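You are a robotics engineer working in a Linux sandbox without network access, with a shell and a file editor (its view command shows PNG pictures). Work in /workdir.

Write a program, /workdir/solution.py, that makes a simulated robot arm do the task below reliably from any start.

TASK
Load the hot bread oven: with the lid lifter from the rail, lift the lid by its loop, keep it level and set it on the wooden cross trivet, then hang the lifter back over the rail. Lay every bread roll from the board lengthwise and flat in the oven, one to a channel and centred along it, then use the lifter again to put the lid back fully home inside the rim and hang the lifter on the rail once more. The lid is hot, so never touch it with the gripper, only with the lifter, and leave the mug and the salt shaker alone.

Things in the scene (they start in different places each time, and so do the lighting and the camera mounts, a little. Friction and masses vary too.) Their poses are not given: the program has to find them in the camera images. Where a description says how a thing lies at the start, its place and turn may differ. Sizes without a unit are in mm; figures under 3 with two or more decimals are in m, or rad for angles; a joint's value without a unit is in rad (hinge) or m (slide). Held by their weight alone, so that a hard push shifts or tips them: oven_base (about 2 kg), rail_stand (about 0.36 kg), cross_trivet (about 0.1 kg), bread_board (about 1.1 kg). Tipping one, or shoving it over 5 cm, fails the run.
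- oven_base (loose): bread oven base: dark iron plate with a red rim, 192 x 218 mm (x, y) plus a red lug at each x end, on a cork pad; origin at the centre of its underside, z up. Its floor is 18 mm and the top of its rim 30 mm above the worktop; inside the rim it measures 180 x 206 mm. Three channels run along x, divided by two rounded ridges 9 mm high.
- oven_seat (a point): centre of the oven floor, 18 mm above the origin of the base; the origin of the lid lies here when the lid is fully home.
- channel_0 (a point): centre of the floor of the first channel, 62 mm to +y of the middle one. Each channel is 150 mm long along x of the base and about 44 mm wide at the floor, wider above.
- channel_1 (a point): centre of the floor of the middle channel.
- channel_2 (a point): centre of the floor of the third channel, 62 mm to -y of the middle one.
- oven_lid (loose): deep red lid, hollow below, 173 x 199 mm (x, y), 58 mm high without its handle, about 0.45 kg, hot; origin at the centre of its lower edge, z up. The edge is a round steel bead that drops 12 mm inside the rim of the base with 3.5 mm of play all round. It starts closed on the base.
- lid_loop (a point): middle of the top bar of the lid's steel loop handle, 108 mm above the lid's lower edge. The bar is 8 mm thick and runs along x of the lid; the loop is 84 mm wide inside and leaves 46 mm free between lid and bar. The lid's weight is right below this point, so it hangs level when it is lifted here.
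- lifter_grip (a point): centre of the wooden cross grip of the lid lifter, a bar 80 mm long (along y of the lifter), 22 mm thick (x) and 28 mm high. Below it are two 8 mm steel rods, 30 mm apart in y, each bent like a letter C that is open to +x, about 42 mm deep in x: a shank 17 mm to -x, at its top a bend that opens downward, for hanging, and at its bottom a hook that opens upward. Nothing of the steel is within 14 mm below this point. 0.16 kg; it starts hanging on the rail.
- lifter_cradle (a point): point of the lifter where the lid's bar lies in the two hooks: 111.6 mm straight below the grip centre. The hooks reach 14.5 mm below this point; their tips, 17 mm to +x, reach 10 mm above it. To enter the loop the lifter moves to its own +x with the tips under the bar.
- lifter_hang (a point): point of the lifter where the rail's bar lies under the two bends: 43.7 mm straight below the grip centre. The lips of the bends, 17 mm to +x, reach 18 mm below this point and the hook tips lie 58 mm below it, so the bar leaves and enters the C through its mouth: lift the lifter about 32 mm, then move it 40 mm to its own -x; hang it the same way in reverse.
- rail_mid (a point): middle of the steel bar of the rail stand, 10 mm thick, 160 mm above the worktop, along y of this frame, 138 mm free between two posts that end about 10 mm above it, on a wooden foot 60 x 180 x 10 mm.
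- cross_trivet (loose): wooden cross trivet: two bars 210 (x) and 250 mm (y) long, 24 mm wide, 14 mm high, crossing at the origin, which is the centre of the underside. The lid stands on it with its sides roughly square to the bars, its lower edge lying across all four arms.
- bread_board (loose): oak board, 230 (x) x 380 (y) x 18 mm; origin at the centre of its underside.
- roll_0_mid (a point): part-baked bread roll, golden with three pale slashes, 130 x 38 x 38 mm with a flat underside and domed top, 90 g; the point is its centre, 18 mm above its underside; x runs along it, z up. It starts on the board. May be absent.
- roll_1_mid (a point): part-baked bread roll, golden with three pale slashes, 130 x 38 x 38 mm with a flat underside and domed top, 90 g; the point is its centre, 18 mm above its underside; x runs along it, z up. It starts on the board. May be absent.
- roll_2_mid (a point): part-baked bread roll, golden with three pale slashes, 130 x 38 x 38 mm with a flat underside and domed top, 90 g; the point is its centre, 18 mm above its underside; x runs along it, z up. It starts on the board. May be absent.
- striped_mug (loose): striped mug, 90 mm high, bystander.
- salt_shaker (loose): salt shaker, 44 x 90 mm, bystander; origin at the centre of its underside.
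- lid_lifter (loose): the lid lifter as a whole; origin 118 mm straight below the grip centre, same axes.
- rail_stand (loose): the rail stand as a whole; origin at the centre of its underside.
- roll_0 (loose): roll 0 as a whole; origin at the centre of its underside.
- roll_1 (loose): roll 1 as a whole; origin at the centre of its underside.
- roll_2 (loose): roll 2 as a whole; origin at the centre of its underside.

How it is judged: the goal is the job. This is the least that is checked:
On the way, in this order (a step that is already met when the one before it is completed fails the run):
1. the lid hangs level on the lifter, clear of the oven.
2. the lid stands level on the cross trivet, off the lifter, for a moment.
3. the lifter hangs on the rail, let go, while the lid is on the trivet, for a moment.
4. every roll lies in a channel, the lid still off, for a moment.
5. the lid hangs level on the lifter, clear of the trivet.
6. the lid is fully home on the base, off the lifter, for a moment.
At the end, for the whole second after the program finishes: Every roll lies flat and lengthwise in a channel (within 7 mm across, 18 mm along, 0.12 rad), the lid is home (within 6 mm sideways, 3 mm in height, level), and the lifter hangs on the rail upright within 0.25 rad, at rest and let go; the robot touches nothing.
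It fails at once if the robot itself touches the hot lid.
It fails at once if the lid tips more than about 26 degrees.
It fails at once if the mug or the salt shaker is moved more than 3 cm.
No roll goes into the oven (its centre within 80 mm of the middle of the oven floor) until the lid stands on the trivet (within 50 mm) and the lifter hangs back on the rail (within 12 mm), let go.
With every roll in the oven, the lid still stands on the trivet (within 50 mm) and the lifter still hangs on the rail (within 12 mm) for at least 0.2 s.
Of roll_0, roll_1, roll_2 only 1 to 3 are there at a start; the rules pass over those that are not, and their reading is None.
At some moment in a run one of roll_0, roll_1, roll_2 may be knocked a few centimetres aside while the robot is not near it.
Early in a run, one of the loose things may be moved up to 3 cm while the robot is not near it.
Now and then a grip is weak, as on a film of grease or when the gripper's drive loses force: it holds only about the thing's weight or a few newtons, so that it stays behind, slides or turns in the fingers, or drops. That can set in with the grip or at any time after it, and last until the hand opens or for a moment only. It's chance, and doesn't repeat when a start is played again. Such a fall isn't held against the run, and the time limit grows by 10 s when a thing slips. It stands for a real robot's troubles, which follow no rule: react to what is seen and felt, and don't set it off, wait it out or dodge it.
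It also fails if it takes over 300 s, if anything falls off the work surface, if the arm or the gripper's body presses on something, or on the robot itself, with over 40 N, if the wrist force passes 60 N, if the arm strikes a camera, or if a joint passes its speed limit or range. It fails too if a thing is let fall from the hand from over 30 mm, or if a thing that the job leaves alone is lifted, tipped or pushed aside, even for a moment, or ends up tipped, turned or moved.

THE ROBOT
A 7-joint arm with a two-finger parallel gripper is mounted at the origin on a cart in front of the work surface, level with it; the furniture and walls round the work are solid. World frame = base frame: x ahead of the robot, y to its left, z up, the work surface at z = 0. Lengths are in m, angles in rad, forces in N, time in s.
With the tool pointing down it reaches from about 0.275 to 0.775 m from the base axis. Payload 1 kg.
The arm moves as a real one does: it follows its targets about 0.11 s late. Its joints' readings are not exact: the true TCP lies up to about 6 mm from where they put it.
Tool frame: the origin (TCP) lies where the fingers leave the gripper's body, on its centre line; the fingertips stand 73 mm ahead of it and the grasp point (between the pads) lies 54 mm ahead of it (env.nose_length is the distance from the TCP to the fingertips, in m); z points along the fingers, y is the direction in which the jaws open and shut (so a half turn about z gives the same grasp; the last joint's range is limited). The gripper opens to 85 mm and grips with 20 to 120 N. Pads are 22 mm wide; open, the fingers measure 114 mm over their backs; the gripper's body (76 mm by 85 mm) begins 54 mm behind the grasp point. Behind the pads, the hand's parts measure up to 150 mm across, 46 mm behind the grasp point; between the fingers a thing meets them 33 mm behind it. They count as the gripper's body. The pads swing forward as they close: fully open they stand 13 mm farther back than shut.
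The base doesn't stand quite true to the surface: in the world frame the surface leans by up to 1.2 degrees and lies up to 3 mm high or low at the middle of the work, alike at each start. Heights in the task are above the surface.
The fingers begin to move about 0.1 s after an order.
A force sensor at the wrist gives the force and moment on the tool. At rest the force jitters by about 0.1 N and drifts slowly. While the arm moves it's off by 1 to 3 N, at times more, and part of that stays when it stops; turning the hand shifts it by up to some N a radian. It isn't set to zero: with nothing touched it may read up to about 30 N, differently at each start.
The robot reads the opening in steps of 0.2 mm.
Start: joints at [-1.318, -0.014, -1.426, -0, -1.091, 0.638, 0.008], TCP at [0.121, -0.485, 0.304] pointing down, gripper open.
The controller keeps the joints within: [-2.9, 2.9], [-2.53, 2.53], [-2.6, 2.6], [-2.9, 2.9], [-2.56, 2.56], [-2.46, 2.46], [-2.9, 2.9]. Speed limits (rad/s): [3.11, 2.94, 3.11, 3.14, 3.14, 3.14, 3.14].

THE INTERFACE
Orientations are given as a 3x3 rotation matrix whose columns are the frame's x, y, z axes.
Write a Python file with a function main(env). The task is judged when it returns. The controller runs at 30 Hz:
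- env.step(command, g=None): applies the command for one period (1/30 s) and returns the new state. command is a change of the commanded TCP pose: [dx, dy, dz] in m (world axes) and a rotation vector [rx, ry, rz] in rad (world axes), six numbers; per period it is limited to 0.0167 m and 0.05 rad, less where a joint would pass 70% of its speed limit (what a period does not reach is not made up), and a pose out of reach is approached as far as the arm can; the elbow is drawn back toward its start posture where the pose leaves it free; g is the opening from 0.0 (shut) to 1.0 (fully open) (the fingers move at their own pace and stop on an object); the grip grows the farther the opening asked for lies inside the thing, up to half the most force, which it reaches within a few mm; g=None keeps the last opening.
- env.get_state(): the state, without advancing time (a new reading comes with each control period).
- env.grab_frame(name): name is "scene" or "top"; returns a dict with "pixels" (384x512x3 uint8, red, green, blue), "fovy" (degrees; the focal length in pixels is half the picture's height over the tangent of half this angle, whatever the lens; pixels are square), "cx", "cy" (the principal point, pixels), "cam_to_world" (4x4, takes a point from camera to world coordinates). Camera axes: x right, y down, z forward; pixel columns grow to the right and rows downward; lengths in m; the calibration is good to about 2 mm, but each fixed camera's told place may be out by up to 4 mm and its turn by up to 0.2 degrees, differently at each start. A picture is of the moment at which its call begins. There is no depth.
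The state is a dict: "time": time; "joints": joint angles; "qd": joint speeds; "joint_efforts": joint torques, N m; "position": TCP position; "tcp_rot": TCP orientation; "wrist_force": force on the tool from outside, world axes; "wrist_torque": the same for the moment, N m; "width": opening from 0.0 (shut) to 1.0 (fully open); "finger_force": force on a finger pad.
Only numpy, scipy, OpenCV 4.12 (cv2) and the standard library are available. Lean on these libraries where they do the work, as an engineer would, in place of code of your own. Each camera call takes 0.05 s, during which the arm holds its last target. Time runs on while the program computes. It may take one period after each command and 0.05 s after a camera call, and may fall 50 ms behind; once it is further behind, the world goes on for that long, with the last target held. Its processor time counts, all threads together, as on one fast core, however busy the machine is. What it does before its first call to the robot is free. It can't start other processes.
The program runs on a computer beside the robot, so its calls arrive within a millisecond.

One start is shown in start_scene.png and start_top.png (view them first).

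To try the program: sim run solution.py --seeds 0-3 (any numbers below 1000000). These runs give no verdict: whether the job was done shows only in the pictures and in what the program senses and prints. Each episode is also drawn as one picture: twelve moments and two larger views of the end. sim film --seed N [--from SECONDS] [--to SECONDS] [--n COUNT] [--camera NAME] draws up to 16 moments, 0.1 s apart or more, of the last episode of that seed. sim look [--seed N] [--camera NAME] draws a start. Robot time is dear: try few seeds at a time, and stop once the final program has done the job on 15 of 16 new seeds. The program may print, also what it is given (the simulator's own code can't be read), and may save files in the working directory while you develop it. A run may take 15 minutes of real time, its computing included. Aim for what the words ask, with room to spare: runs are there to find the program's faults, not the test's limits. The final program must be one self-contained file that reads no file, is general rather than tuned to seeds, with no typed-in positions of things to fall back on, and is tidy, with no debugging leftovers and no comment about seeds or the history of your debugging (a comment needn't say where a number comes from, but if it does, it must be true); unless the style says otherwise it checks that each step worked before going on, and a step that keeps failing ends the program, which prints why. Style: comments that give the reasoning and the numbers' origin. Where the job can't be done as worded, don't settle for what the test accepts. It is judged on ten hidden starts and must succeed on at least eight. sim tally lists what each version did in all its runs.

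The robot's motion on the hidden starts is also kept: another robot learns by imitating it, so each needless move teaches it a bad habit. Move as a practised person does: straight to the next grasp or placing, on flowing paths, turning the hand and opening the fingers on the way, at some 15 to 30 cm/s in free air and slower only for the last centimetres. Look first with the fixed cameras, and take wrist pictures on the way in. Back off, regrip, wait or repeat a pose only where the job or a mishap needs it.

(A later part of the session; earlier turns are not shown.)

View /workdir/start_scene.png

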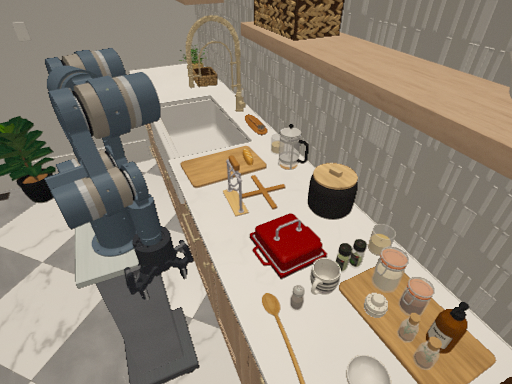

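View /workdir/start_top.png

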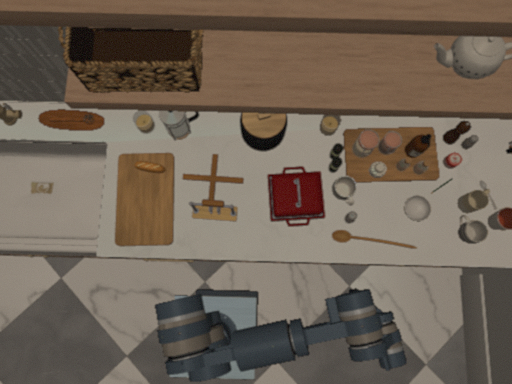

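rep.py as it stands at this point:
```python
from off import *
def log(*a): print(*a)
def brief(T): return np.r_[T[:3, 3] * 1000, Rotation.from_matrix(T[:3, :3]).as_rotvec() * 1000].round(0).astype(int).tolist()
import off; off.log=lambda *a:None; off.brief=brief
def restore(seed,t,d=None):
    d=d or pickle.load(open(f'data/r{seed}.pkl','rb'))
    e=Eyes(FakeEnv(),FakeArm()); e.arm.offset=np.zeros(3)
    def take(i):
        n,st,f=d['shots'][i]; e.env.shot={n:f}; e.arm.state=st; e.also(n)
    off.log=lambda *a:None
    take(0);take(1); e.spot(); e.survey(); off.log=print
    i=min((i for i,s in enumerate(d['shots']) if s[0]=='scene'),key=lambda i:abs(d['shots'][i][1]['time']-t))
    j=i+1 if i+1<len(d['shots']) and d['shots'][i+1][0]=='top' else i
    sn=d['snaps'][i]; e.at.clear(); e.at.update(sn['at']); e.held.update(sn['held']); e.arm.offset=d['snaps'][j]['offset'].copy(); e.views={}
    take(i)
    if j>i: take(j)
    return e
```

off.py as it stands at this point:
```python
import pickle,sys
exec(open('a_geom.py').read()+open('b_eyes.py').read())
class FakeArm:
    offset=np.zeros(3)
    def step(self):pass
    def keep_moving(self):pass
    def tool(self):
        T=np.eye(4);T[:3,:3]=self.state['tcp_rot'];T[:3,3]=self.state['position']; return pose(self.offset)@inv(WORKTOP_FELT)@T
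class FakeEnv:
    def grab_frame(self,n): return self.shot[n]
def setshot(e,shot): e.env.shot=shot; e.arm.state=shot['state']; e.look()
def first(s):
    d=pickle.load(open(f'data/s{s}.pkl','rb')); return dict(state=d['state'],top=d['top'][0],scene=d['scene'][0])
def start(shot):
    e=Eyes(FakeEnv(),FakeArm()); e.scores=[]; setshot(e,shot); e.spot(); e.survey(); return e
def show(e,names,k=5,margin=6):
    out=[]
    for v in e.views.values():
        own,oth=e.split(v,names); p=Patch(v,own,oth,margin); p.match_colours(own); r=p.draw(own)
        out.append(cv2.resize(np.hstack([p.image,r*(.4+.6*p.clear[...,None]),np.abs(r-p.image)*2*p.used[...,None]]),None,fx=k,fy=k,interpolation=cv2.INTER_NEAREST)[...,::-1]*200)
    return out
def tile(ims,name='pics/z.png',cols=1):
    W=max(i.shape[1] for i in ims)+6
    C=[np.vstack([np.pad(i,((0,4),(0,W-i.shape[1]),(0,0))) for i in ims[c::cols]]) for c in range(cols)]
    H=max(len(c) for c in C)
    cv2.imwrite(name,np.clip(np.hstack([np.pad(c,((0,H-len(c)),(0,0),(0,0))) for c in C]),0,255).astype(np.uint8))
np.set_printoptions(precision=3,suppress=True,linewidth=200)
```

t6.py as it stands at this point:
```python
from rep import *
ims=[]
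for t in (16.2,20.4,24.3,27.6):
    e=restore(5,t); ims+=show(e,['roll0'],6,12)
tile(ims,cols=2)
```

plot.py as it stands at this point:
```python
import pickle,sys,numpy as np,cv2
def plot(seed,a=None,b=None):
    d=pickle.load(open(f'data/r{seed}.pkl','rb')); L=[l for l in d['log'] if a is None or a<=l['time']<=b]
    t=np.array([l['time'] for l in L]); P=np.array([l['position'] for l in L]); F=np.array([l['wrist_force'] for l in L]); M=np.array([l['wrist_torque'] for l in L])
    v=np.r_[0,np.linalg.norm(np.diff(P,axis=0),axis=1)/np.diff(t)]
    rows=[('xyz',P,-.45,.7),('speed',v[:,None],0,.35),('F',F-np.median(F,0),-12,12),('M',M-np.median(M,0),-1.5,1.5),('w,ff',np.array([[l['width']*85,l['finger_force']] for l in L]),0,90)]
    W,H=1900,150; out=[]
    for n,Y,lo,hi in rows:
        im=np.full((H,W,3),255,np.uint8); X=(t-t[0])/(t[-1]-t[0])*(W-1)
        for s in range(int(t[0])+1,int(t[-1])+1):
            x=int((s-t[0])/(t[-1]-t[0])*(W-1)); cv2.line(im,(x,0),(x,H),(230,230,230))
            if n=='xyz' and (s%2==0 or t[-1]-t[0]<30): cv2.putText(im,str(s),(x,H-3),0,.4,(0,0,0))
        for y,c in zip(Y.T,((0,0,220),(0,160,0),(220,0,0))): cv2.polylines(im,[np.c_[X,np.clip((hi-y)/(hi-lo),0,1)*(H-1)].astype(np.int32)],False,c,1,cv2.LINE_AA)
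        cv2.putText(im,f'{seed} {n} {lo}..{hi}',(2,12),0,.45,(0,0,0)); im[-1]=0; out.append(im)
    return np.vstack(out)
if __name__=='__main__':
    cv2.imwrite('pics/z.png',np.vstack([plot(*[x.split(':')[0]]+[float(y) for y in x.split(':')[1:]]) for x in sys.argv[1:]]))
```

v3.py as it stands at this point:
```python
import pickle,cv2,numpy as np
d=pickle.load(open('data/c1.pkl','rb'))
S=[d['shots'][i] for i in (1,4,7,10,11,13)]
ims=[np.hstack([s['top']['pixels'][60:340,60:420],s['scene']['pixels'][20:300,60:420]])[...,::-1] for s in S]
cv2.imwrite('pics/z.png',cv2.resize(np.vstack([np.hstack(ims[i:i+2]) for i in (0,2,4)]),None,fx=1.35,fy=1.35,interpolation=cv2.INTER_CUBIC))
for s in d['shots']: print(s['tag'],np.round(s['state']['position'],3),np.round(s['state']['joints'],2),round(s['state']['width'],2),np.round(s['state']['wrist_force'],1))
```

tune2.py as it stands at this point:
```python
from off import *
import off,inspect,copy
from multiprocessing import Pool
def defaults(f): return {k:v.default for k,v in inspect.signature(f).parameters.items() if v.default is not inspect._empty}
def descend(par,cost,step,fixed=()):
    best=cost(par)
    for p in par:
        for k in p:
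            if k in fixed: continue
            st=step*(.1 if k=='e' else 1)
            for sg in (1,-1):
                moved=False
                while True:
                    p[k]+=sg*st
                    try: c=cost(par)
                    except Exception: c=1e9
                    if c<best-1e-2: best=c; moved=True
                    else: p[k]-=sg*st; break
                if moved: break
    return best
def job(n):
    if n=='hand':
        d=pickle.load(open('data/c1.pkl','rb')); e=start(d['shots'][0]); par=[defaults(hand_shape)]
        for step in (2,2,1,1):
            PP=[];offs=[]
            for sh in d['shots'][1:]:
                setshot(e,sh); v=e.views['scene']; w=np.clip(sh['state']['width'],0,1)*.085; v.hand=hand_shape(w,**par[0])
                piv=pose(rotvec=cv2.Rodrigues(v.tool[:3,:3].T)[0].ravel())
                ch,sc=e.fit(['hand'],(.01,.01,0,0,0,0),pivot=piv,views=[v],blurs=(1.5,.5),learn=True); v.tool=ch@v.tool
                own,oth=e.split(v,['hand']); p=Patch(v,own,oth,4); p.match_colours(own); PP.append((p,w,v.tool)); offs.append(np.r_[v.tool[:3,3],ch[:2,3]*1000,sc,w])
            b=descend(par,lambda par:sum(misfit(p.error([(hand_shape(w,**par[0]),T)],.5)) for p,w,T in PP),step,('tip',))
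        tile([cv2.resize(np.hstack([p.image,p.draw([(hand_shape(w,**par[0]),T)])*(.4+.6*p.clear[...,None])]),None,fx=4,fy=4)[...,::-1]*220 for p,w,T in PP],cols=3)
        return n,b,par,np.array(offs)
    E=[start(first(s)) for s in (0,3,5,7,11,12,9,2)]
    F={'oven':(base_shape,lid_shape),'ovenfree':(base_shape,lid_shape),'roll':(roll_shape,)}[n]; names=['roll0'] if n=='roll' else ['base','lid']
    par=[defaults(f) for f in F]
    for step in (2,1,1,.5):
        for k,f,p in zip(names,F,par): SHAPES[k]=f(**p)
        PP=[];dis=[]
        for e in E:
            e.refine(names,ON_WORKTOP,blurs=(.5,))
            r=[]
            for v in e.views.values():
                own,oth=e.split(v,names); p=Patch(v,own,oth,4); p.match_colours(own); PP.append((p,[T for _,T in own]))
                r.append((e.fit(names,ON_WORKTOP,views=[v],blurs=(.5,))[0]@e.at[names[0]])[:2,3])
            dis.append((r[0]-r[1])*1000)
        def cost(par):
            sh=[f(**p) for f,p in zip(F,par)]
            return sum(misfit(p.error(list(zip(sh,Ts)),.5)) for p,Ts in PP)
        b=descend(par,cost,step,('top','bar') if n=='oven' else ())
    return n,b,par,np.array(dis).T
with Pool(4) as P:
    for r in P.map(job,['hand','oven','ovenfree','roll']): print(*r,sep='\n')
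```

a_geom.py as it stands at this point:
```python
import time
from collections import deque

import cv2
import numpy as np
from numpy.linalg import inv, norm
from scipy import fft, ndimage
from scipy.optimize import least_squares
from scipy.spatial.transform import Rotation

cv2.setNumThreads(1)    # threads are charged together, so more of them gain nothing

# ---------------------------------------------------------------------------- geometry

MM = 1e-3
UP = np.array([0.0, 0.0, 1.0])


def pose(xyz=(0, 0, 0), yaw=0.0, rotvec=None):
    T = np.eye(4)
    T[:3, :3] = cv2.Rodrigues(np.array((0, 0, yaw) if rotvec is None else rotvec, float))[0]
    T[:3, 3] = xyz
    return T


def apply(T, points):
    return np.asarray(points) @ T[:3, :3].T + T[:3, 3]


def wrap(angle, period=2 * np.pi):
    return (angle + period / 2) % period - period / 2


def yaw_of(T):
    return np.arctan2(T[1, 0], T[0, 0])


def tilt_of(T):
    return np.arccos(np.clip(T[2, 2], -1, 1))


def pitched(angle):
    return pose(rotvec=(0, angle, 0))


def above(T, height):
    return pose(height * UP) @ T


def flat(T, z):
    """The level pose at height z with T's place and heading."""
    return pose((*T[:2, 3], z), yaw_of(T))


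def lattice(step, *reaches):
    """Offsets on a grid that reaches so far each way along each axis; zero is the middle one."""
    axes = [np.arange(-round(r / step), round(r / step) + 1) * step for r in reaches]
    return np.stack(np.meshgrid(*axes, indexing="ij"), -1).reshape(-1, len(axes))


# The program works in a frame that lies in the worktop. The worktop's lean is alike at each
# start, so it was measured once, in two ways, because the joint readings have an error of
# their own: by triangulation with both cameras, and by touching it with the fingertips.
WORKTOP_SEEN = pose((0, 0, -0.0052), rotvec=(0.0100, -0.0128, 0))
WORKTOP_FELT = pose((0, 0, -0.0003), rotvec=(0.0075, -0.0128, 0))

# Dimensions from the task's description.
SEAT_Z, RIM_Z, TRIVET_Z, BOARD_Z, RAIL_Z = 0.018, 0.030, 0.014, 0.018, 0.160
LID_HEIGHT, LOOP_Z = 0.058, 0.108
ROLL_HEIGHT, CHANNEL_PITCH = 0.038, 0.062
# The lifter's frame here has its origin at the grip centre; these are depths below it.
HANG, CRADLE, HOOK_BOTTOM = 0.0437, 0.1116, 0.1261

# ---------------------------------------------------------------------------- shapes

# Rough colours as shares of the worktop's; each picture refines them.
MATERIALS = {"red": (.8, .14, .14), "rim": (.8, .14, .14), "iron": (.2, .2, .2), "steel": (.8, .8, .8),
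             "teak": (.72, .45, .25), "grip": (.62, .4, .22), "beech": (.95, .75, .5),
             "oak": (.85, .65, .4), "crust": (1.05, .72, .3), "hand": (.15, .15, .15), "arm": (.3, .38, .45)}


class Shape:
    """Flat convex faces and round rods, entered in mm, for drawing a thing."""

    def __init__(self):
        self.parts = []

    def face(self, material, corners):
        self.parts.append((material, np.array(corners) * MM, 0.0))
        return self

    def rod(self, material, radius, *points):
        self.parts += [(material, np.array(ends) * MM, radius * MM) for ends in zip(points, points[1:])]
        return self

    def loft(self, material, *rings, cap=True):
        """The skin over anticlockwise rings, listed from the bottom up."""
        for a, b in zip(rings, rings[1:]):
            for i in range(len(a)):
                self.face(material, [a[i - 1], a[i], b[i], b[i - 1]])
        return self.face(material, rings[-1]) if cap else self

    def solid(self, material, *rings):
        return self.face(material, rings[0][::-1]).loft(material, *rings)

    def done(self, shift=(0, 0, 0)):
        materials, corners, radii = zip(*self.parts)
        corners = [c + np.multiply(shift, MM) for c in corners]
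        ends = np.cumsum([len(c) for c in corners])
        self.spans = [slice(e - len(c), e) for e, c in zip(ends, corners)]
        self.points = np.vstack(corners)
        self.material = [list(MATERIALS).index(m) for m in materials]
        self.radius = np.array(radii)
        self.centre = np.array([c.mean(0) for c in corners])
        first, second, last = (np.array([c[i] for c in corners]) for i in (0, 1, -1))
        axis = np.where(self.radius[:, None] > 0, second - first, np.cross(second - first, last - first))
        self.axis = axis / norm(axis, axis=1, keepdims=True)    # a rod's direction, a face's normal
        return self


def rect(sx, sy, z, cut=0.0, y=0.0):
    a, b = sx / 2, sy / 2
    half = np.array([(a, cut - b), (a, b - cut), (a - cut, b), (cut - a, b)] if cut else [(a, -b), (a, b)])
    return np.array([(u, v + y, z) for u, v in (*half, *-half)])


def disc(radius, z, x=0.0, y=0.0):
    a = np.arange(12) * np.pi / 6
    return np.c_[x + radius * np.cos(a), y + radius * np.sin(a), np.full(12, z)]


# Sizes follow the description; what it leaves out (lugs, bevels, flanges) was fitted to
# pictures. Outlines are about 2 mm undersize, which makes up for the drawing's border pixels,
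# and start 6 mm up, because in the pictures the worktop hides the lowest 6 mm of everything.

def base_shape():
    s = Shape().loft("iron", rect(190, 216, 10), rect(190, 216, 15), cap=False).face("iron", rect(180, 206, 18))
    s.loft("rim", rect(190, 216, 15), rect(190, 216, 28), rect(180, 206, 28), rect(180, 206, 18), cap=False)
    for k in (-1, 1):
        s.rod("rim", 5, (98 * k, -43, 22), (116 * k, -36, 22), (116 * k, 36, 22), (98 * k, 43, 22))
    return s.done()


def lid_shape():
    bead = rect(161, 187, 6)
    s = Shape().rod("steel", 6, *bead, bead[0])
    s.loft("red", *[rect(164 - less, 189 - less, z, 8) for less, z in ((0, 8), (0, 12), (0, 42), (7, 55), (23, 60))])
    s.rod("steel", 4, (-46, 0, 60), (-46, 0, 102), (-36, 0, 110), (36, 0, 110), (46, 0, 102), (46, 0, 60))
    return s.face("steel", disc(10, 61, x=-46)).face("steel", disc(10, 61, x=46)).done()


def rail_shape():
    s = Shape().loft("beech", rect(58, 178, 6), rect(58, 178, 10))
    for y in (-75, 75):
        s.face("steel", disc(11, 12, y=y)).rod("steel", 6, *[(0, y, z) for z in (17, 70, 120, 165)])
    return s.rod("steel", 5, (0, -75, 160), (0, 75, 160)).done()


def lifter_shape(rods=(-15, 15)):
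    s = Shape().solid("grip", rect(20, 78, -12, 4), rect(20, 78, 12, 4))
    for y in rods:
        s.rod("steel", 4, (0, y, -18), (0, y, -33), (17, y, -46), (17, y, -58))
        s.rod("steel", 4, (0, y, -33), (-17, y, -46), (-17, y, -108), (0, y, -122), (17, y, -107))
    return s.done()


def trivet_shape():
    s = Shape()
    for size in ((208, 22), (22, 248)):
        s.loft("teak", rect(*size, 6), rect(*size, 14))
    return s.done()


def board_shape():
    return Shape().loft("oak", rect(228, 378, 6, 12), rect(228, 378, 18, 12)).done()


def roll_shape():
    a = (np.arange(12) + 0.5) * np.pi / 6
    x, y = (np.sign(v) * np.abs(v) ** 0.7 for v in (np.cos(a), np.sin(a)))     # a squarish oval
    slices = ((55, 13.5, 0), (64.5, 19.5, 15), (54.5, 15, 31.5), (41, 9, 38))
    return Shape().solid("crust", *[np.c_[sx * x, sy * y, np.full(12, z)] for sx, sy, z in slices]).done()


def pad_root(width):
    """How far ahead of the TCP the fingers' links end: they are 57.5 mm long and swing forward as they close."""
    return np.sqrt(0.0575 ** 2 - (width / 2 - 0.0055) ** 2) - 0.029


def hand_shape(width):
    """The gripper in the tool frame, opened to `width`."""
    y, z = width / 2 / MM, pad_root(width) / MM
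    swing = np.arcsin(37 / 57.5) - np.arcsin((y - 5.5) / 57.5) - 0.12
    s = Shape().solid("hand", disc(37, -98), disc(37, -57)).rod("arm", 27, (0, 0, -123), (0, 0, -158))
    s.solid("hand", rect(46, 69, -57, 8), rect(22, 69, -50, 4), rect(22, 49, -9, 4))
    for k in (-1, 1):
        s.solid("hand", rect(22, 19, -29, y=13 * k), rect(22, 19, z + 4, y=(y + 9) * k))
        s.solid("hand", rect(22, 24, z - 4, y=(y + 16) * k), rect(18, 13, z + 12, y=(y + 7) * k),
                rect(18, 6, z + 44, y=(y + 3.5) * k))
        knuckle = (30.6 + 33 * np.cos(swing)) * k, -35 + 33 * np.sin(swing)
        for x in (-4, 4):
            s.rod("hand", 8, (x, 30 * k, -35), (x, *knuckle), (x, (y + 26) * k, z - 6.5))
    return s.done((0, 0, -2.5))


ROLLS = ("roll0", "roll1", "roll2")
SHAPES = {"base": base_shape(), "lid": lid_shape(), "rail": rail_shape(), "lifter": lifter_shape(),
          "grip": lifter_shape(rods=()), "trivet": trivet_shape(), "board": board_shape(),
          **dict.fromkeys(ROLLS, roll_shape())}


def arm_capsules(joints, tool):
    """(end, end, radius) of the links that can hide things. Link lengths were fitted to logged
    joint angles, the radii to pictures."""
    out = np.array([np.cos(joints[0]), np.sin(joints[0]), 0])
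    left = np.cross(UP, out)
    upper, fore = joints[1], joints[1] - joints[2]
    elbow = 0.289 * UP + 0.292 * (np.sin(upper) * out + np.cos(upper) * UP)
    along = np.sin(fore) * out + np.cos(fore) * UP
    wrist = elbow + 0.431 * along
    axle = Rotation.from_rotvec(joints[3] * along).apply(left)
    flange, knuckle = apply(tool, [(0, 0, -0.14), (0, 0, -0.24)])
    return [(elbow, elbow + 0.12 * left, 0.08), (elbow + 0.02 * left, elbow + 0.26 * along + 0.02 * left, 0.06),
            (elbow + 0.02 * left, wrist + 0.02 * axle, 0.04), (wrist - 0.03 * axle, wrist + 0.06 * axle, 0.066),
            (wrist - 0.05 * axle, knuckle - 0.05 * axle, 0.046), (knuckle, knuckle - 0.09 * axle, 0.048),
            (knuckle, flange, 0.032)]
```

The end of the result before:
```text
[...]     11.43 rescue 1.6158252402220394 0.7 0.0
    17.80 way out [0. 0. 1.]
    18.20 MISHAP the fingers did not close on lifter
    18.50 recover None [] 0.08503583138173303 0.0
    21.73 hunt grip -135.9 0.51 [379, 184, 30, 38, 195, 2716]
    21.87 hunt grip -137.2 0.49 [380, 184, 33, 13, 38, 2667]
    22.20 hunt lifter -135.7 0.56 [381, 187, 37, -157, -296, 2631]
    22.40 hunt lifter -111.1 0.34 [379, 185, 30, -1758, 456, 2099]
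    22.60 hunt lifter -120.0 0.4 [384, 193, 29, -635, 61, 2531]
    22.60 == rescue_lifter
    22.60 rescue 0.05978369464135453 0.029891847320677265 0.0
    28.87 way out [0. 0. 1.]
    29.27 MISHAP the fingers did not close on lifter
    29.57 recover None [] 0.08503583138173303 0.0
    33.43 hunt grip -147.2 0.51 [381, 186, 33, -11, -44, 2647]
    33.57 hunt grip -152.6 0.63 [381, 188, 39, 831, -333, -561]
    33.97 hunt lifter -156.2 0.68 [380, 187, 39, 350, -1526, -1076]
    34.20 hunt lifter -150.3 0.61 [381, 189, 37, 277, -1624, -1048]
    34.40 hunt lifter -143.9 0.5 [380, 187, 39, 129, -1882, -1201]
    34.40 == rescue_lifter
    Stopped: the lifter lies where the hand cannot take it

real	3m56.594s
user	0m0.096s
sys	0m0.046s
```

```bash
cd /workdir; export OMP_NUM_THREADS=1; sed -n '/^seed 3: ran/,/^seed 7/p' last.log | awk '$1>19.5 && $1<62' | cut -c1-130 | grep -v " hand \|lifter on"; cat > t6.py <<'E'
from rep import *
import off
def crop(seed,t,p,r=45,k=5):
    d=pickle.load(open(f'data/r{seed}.pkl','rb')); out=[]
    for c in ('scene','top'):
        n,st,f=min((s for s in d['shots'] if s[0]==c),key=lambda s:abs(s[1]['time']-t))
        uv=Camera(f,.5).project(np.array(p))[0]
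        im=cv2.resize(cv2.getRectSubPix(f['pixels'],(2*r,2*r),tuple(uv.tolist())),None,fx=k,fy=k,interpolation=cv2.INTER_CUBIC)[...,::-1].copy()
        cv2.putText(im,'%s %.1f'%(seed,st['time']),(3,15),0,.5,(0,255,0)); out.append(im)
    return np.vstack(out)
if __name__=='__main__':
  cv2.imwrite('pics/z.png',np.vstack([np.hstack([crop(8,9,(.42,.17,.03)),crop(8,21,(.42,.17,.03)),crop(8,33,(.42,.17,.03)),crop(3,23,(.53,-.17,.03))]),
    np.hstack([crop(3,36,(.47,.26,.03)),crop(3,43.5,(.47,-.3,.03)),crop(3,52,(.47,-.3,.03)),crop(3,60,(.47,-.3,.03))])]))
E
python3 t6.py
```

View /workdir/pics/z.png

```text
    19.85 INDUCE (2, 1.9, 8) [ 0.54  -0.088  0.237]
    20.32 MISHAP the load slipped out of the fingers
    20.92 recover roll0 ['roll0'] 0.02595386416861827 0.0
    23.68 follow ('rail', 'lifter') ['scene', 'top'] 0.88 1277 [0, 0, 0, 0, 0, 0]
    23.75 follow ('trivet',) ['scene', 'top'] 0.37 402 [0, 0, 0, 0, 0, -2]
    23.82 follow ('base',) ['scene', 'top'] 0.89 6024 [0, 0, 0, 0, 0, 0]
    24.38 hunt roll0 -240.3 0.72 [536, -161, 14, -115, 4, 2889]
    24.52 hunt roll0 -241.1 0.72 [536, -161, 14, -14, -81, -251]
    24.52 == pick_roll roll0
    26.83 follow ('roll0',) ['scene'] 0.76 154 [1, -2, 0, 0, 0, -86]
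    26.83 line up [ 0.002  0.01  -0.001 -0.086  0.    -0.293]
    28.98 met [-0.0018 -0.0033  0.0099]
    29.35 grip roll0 0.0321 62.07464178041846 [1, -1, 1, 2, 2, 0]
    29.35 == place_roll roll0
    32.10 follow ('base',) ['scene'] 0.95 3002 [0, 0, 0, 0, 0, -3]
    32.10 jump ['roll0'] [-0.003  0.008 -0.011] -26.6 -21.4
    32.13 line up [ 0.005 -0.009 -0.017 -0.042 -0.136  0.003]
    33.32 met [-0.0005 -0.0013  0.003 ]
    33.42 == pick_roll roll0
    36.43 follow ('roll0',) ['scene'] 0.63 73 [-2, 3, 0, 0, 0, 32]
    37.45 grip roll0 0.0331 59.44015681743622 [1, 0, 0, -1, 2, 1]
    37.45 == place_roll roll0
    40.33 follow ('base',) ['scene'] 0.92 2810 [0, 0, 0, 0, 0, -4]
    40.33 jump ['roll0'] [ 0.008 -0.     0.   ] -74.8 -53.3
    40.40 line up [-0.012 -0.001 -0.029 -0.    -0.04   0.   ]
    41.48 == take_lifter
    43.47 follow ('rail', 'lifter') ['scene'] 0.86 622 [0, 0, 0, 0, 0, -4]
    43.57 jump ('roll0',) [-0.02  0.    0.  ] -468.4 -368.9
    43.72 follow ('roll0',) ['scene', 'top'] 0.7 705 [-20, -2, 0, 0, 0, -28]
    43.72 roll0 in oven [-20, -2, 0, 0, 0, -28]
    43.72 MISHAP earlier work needs doing again
    44.02 recover None [] 0.05992599531615925 0.0
    44.02 == pick_roll roll0
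    45.90 follow ('roll0',) ['scene'] 0.7 383 [1, 0, 0, 0, 0, -6]
    47.82 grip roll0 0.0329 62.979533672332764 [0, -1, -1, 0, 1, 1]
    47.82 == place_roll roll0
    48.15 MISHAP the grip went weak
    48.45 recover roll0 ['roll0'] 0.03270608899297424 64.78748917579651
    49.35 == pick_roll roll0
    50.17 follow ('roll0',) ['scene'] 0.7 351 [1, -1, 0, 0, 0, -18]
    52.02 grip roll0 0.0329 62.65670299530029 [0, -1, -1, 0, 1, 0]
    52.02 == place_roll roll0
    54.97 follow ('base',) ['scene'] 0.89 2663 [0, 0, 0, 0, 0, -3]
    54.97 jump ['roll0'] [-0.004  0.     0.008] -128.3 -109.1
    55.78 met [-0.0007  0.0008  0.0053]
    55.88 == take_lifter
    57.90 follow ('rail', 'lifter') ['scene'] 0.86 622 [0, 0, 0, 0, 0, -5]
    58.05 follow ('roll0',) ['scene', 'top'] 0.67 708 [1, 0, 0, 0, 0, -6]
    58.05 roll0 in oven [1, 0, 0, 0, 0, -6]
    58.85 grip lifter 0.0213 61.19689106941223 [0, 0, 0, -1, 2, 0]
    58.85 == hook_lid base
    61.27 follow ('lid',) ['scene'] 0.93 1540 [0, 2, 0, 0, 0, -15]
    61.33 MISHAP the grip went weak
    61.63 recover lifter ['lifter'] 0.021733723653395785 22.90403723716736
    61.75 == hang_lifter
```

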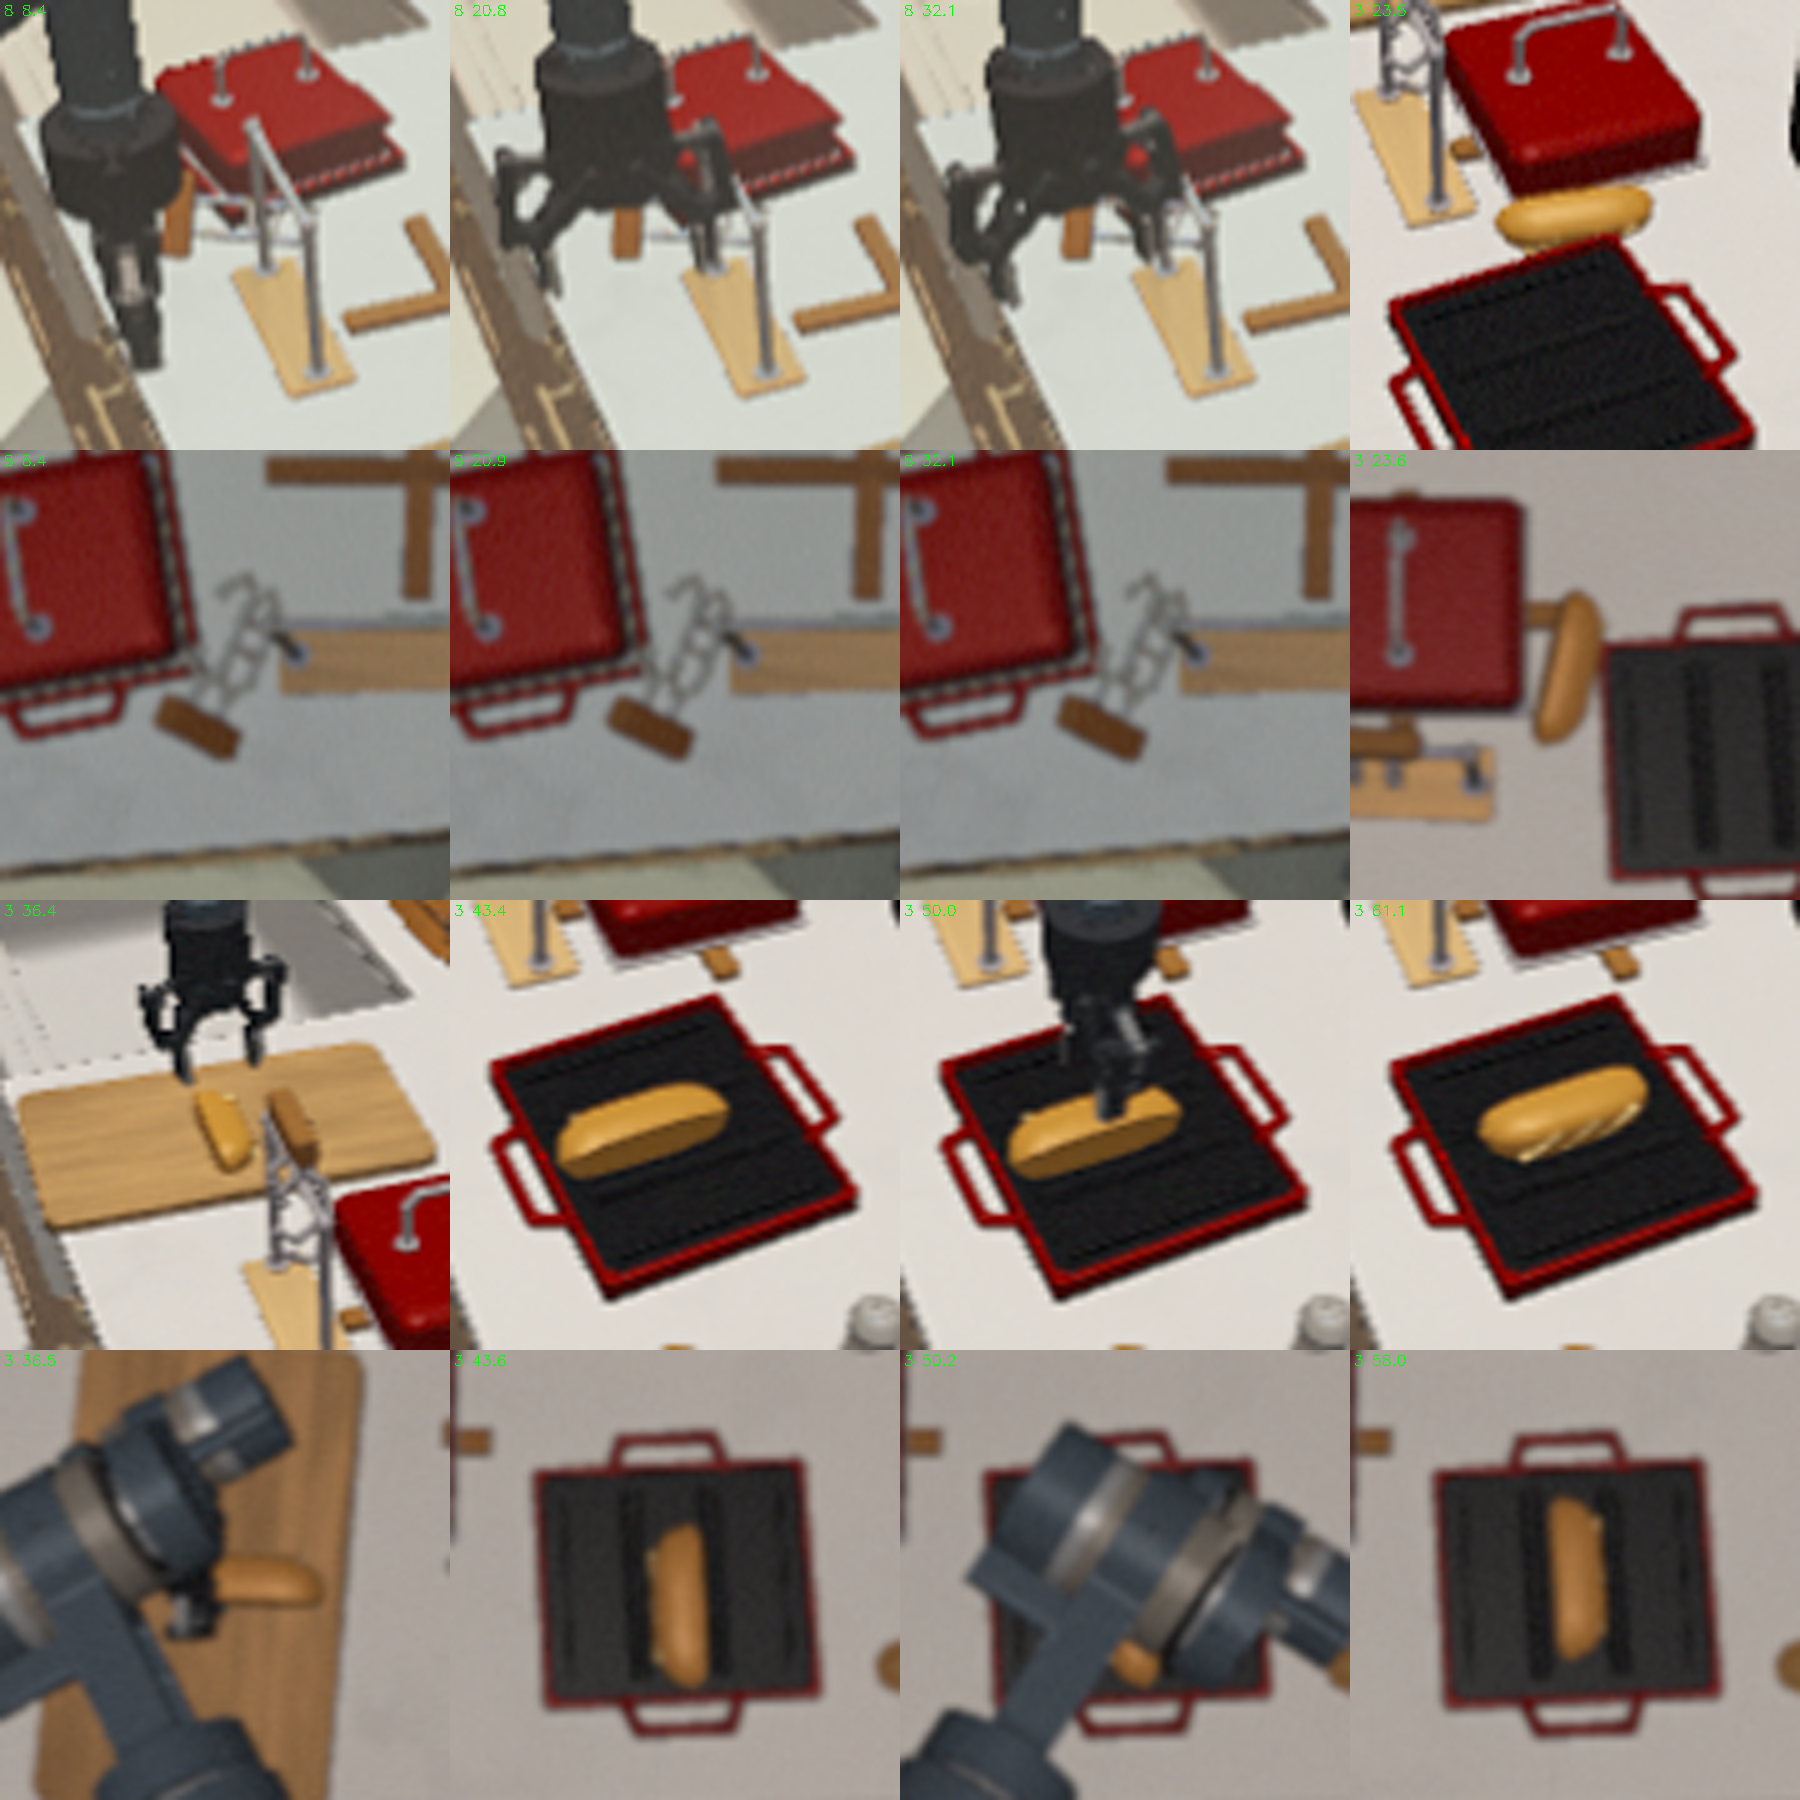

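```bash
cd /workdir; export OMP_NUM_THREADS=1; cp data/r3.pkl data/rside.pkl; cp data/r8.pkl data/rfall8.pkl; cp data/r1.pkl data/rdrop1.pkl
sed -i 's/"crust": (1.05, .72, .3), "hand"/"crust": (1.05, .72, .3), "slash": (1.1, .95, .65),\n             "hand"/' a_geom.py
cat > tune3.py <<'E'
from rep import *
import off,inspect
src=open('tune2.py').read(); exec(src[src.index('def defaults'):src.index('def job')])
def roll2(e=2.85,a0=55,b0=13.5,a4=62,b4=17.5,z4=7,a1=64.5,b1=19,z1=15,a2=57,b2=15,z2=27,a3=42,b3=7,z3=33,sp=28,sx=13,sy=10,sz=31,st=35,sr=2.5):
    a = (np.arange(12) + 0.5) * np.pi / 6
    x, y = (np.sign(v) * np.abs(v) ** (2/e) for v in (np.cos(a), np.sin(a)))
    s=Shape().solid("crust", *[np.c_[u * x, v * y, np.full(12, z)] for u, v, z in ((a0,b0,0),(a1,b1,z1),(a2,b2,z2),(a3,b3,z3))])
    for c in (-sp,0,sp): s.rod("slash",sr,(c-sx,-sy,sz),(c,0,st),(c+sx,sy,sz))
    return s.done()
def setroll(sh):
    for n in ROLLS: SHAPES[n]=sh
setroll(roll2())
def turn(a): return pose((0,0,.017),rotvec=(a,0,0))@pose((0,0,-.017))
E=[]
for seed,t in (('side',43.4),('side',57.8),('side',23.5),('drop1',23.3),(5,27.6),(4,13),(12,40.4),(7,25)):
    e=restore(seed,t); off.log=lambda *a:None
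    if seed=='side' and t==23.5: e.at['roll0']=pose((.536,-.161,.014),-.3)
    if seed=='drop1': e.at['roll0']=pose((.573,.068,.073),.74)
    e.follow('roll0'); E.append(e)
def classify(e):
    T=e.at['roll0']; r=[]
    for a in (0,1.57,3.14,-1.57):
        e.at['roll0']=T@turn(a); e.refine(['roll0'],(.003,.003,.002,.15,.03,.05),pivot=pose((0,0,.017)),blurs=(.7,.4))
        tot=0
        for v in e.views.values():
            own,oth=e.split(v,['roll0']); p=Patch(v,[(own[0][0],T)],oth,3); p.match_colours(own); tot+=misfit(p.error(own,.4))
        r.append((tot,e.at['roll0']))
    e.at['roll0']=T
    return r
best=[]
for e in E:
    r=classify(e); print(np.array([x[0] for x in r]).round(0)); best.append(min(r,key=lambda x:x[0])[1])
base=[e.at['roll0'] for e in E]
for e,T in zip(E,best): e.at['roll0']=T
par=[defaults(roll2)]
for step in (2,1,1,.5):
    setroll(roll2(**par[0])); PP=[]
    for e in E:
        e.refine(['roll0'],(.003,.003,.002,.15,.03,.05),pivot=pose((0,0,.017)),blurs=(.5,))
        for v in e.views.values():
            own,oth=e.split(v,['roll0']); p=Patch(v,own,oth,4); p.match_colours(own); PP.append((p,own[0][1]))
    def cost(par):
        sh=roll2(**par[0]); return sum(misfit(p.error([(sh,T)],.4)) for p,T in PP)
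    print(descend(par,cost,step,('a4','b4','z4')))
print(par); setroll(roll2(**par[0]))
tile([im for e in E for im in show(e,['roll0'],5,4)],cols=2)
for e,T in zip(E,base):
    print(brief(inv(T)@e.at['roll0']),end=' '); e.at['roll0']=T; print(np.array([x[0] for x in classify(e)]).round(0))
E
python3 tune3.py
```

View /workdir/pics/z.png

```text
[276. 259. 243. 196.]
[272. 201. 257. 244.]
[226. 228. 234. 280.]
[212. 212. 209. 171.]
[226. 264. 243. 266.]
[108. 135. 126. 141.]
[225. 265. 241. 274.]
[159. 189. 168. 195.]
1551.9401
1407.126
1350.5332
1316.8395
[{'e': 3.1500000000000004, 'a0': 61.0, 'b0': 16.0, 'a4': 62, 'b4': 17.5, 'z4': 7, 'a1': 62.5, 'b1': 19.0, 'z1': 16.5, 'a2': 56.5, 'b2': 17.0, 'z2': 26.5, 'a3': 45.0, 'b3': 12.5, 'z3': 33.0, 'sp': 30.0, 'sx': 13.0, 'sy': 7.5, 'sz': 34.5, 'st': 35.0, 'sr': 2.5}]
[-2, -17, 22, -1547, -2, 9] [228. 213. 224. 141.]
[0, 17, 23, 1633, 7, -11] [252. 137. 221. 240.]
[0, 0, 2, 45, -68, -4] [226. 227. 237. 299.]
[-3, -16, 19, -1564, -6, 23] [197. 219. 201. 159.]
[0, -1, 4, -18, -4, 2] [141. 263. 246. 258.]
[0, 0, 4, -11, -3, -5] [ 80. 151. 145. 142.]
[0, -1, 3, -30, 6, 1] [153. 267. 258. 271.]
[-2, 0, 4, -9, 3, -3] [ 90. 197. 184. 204.]
```

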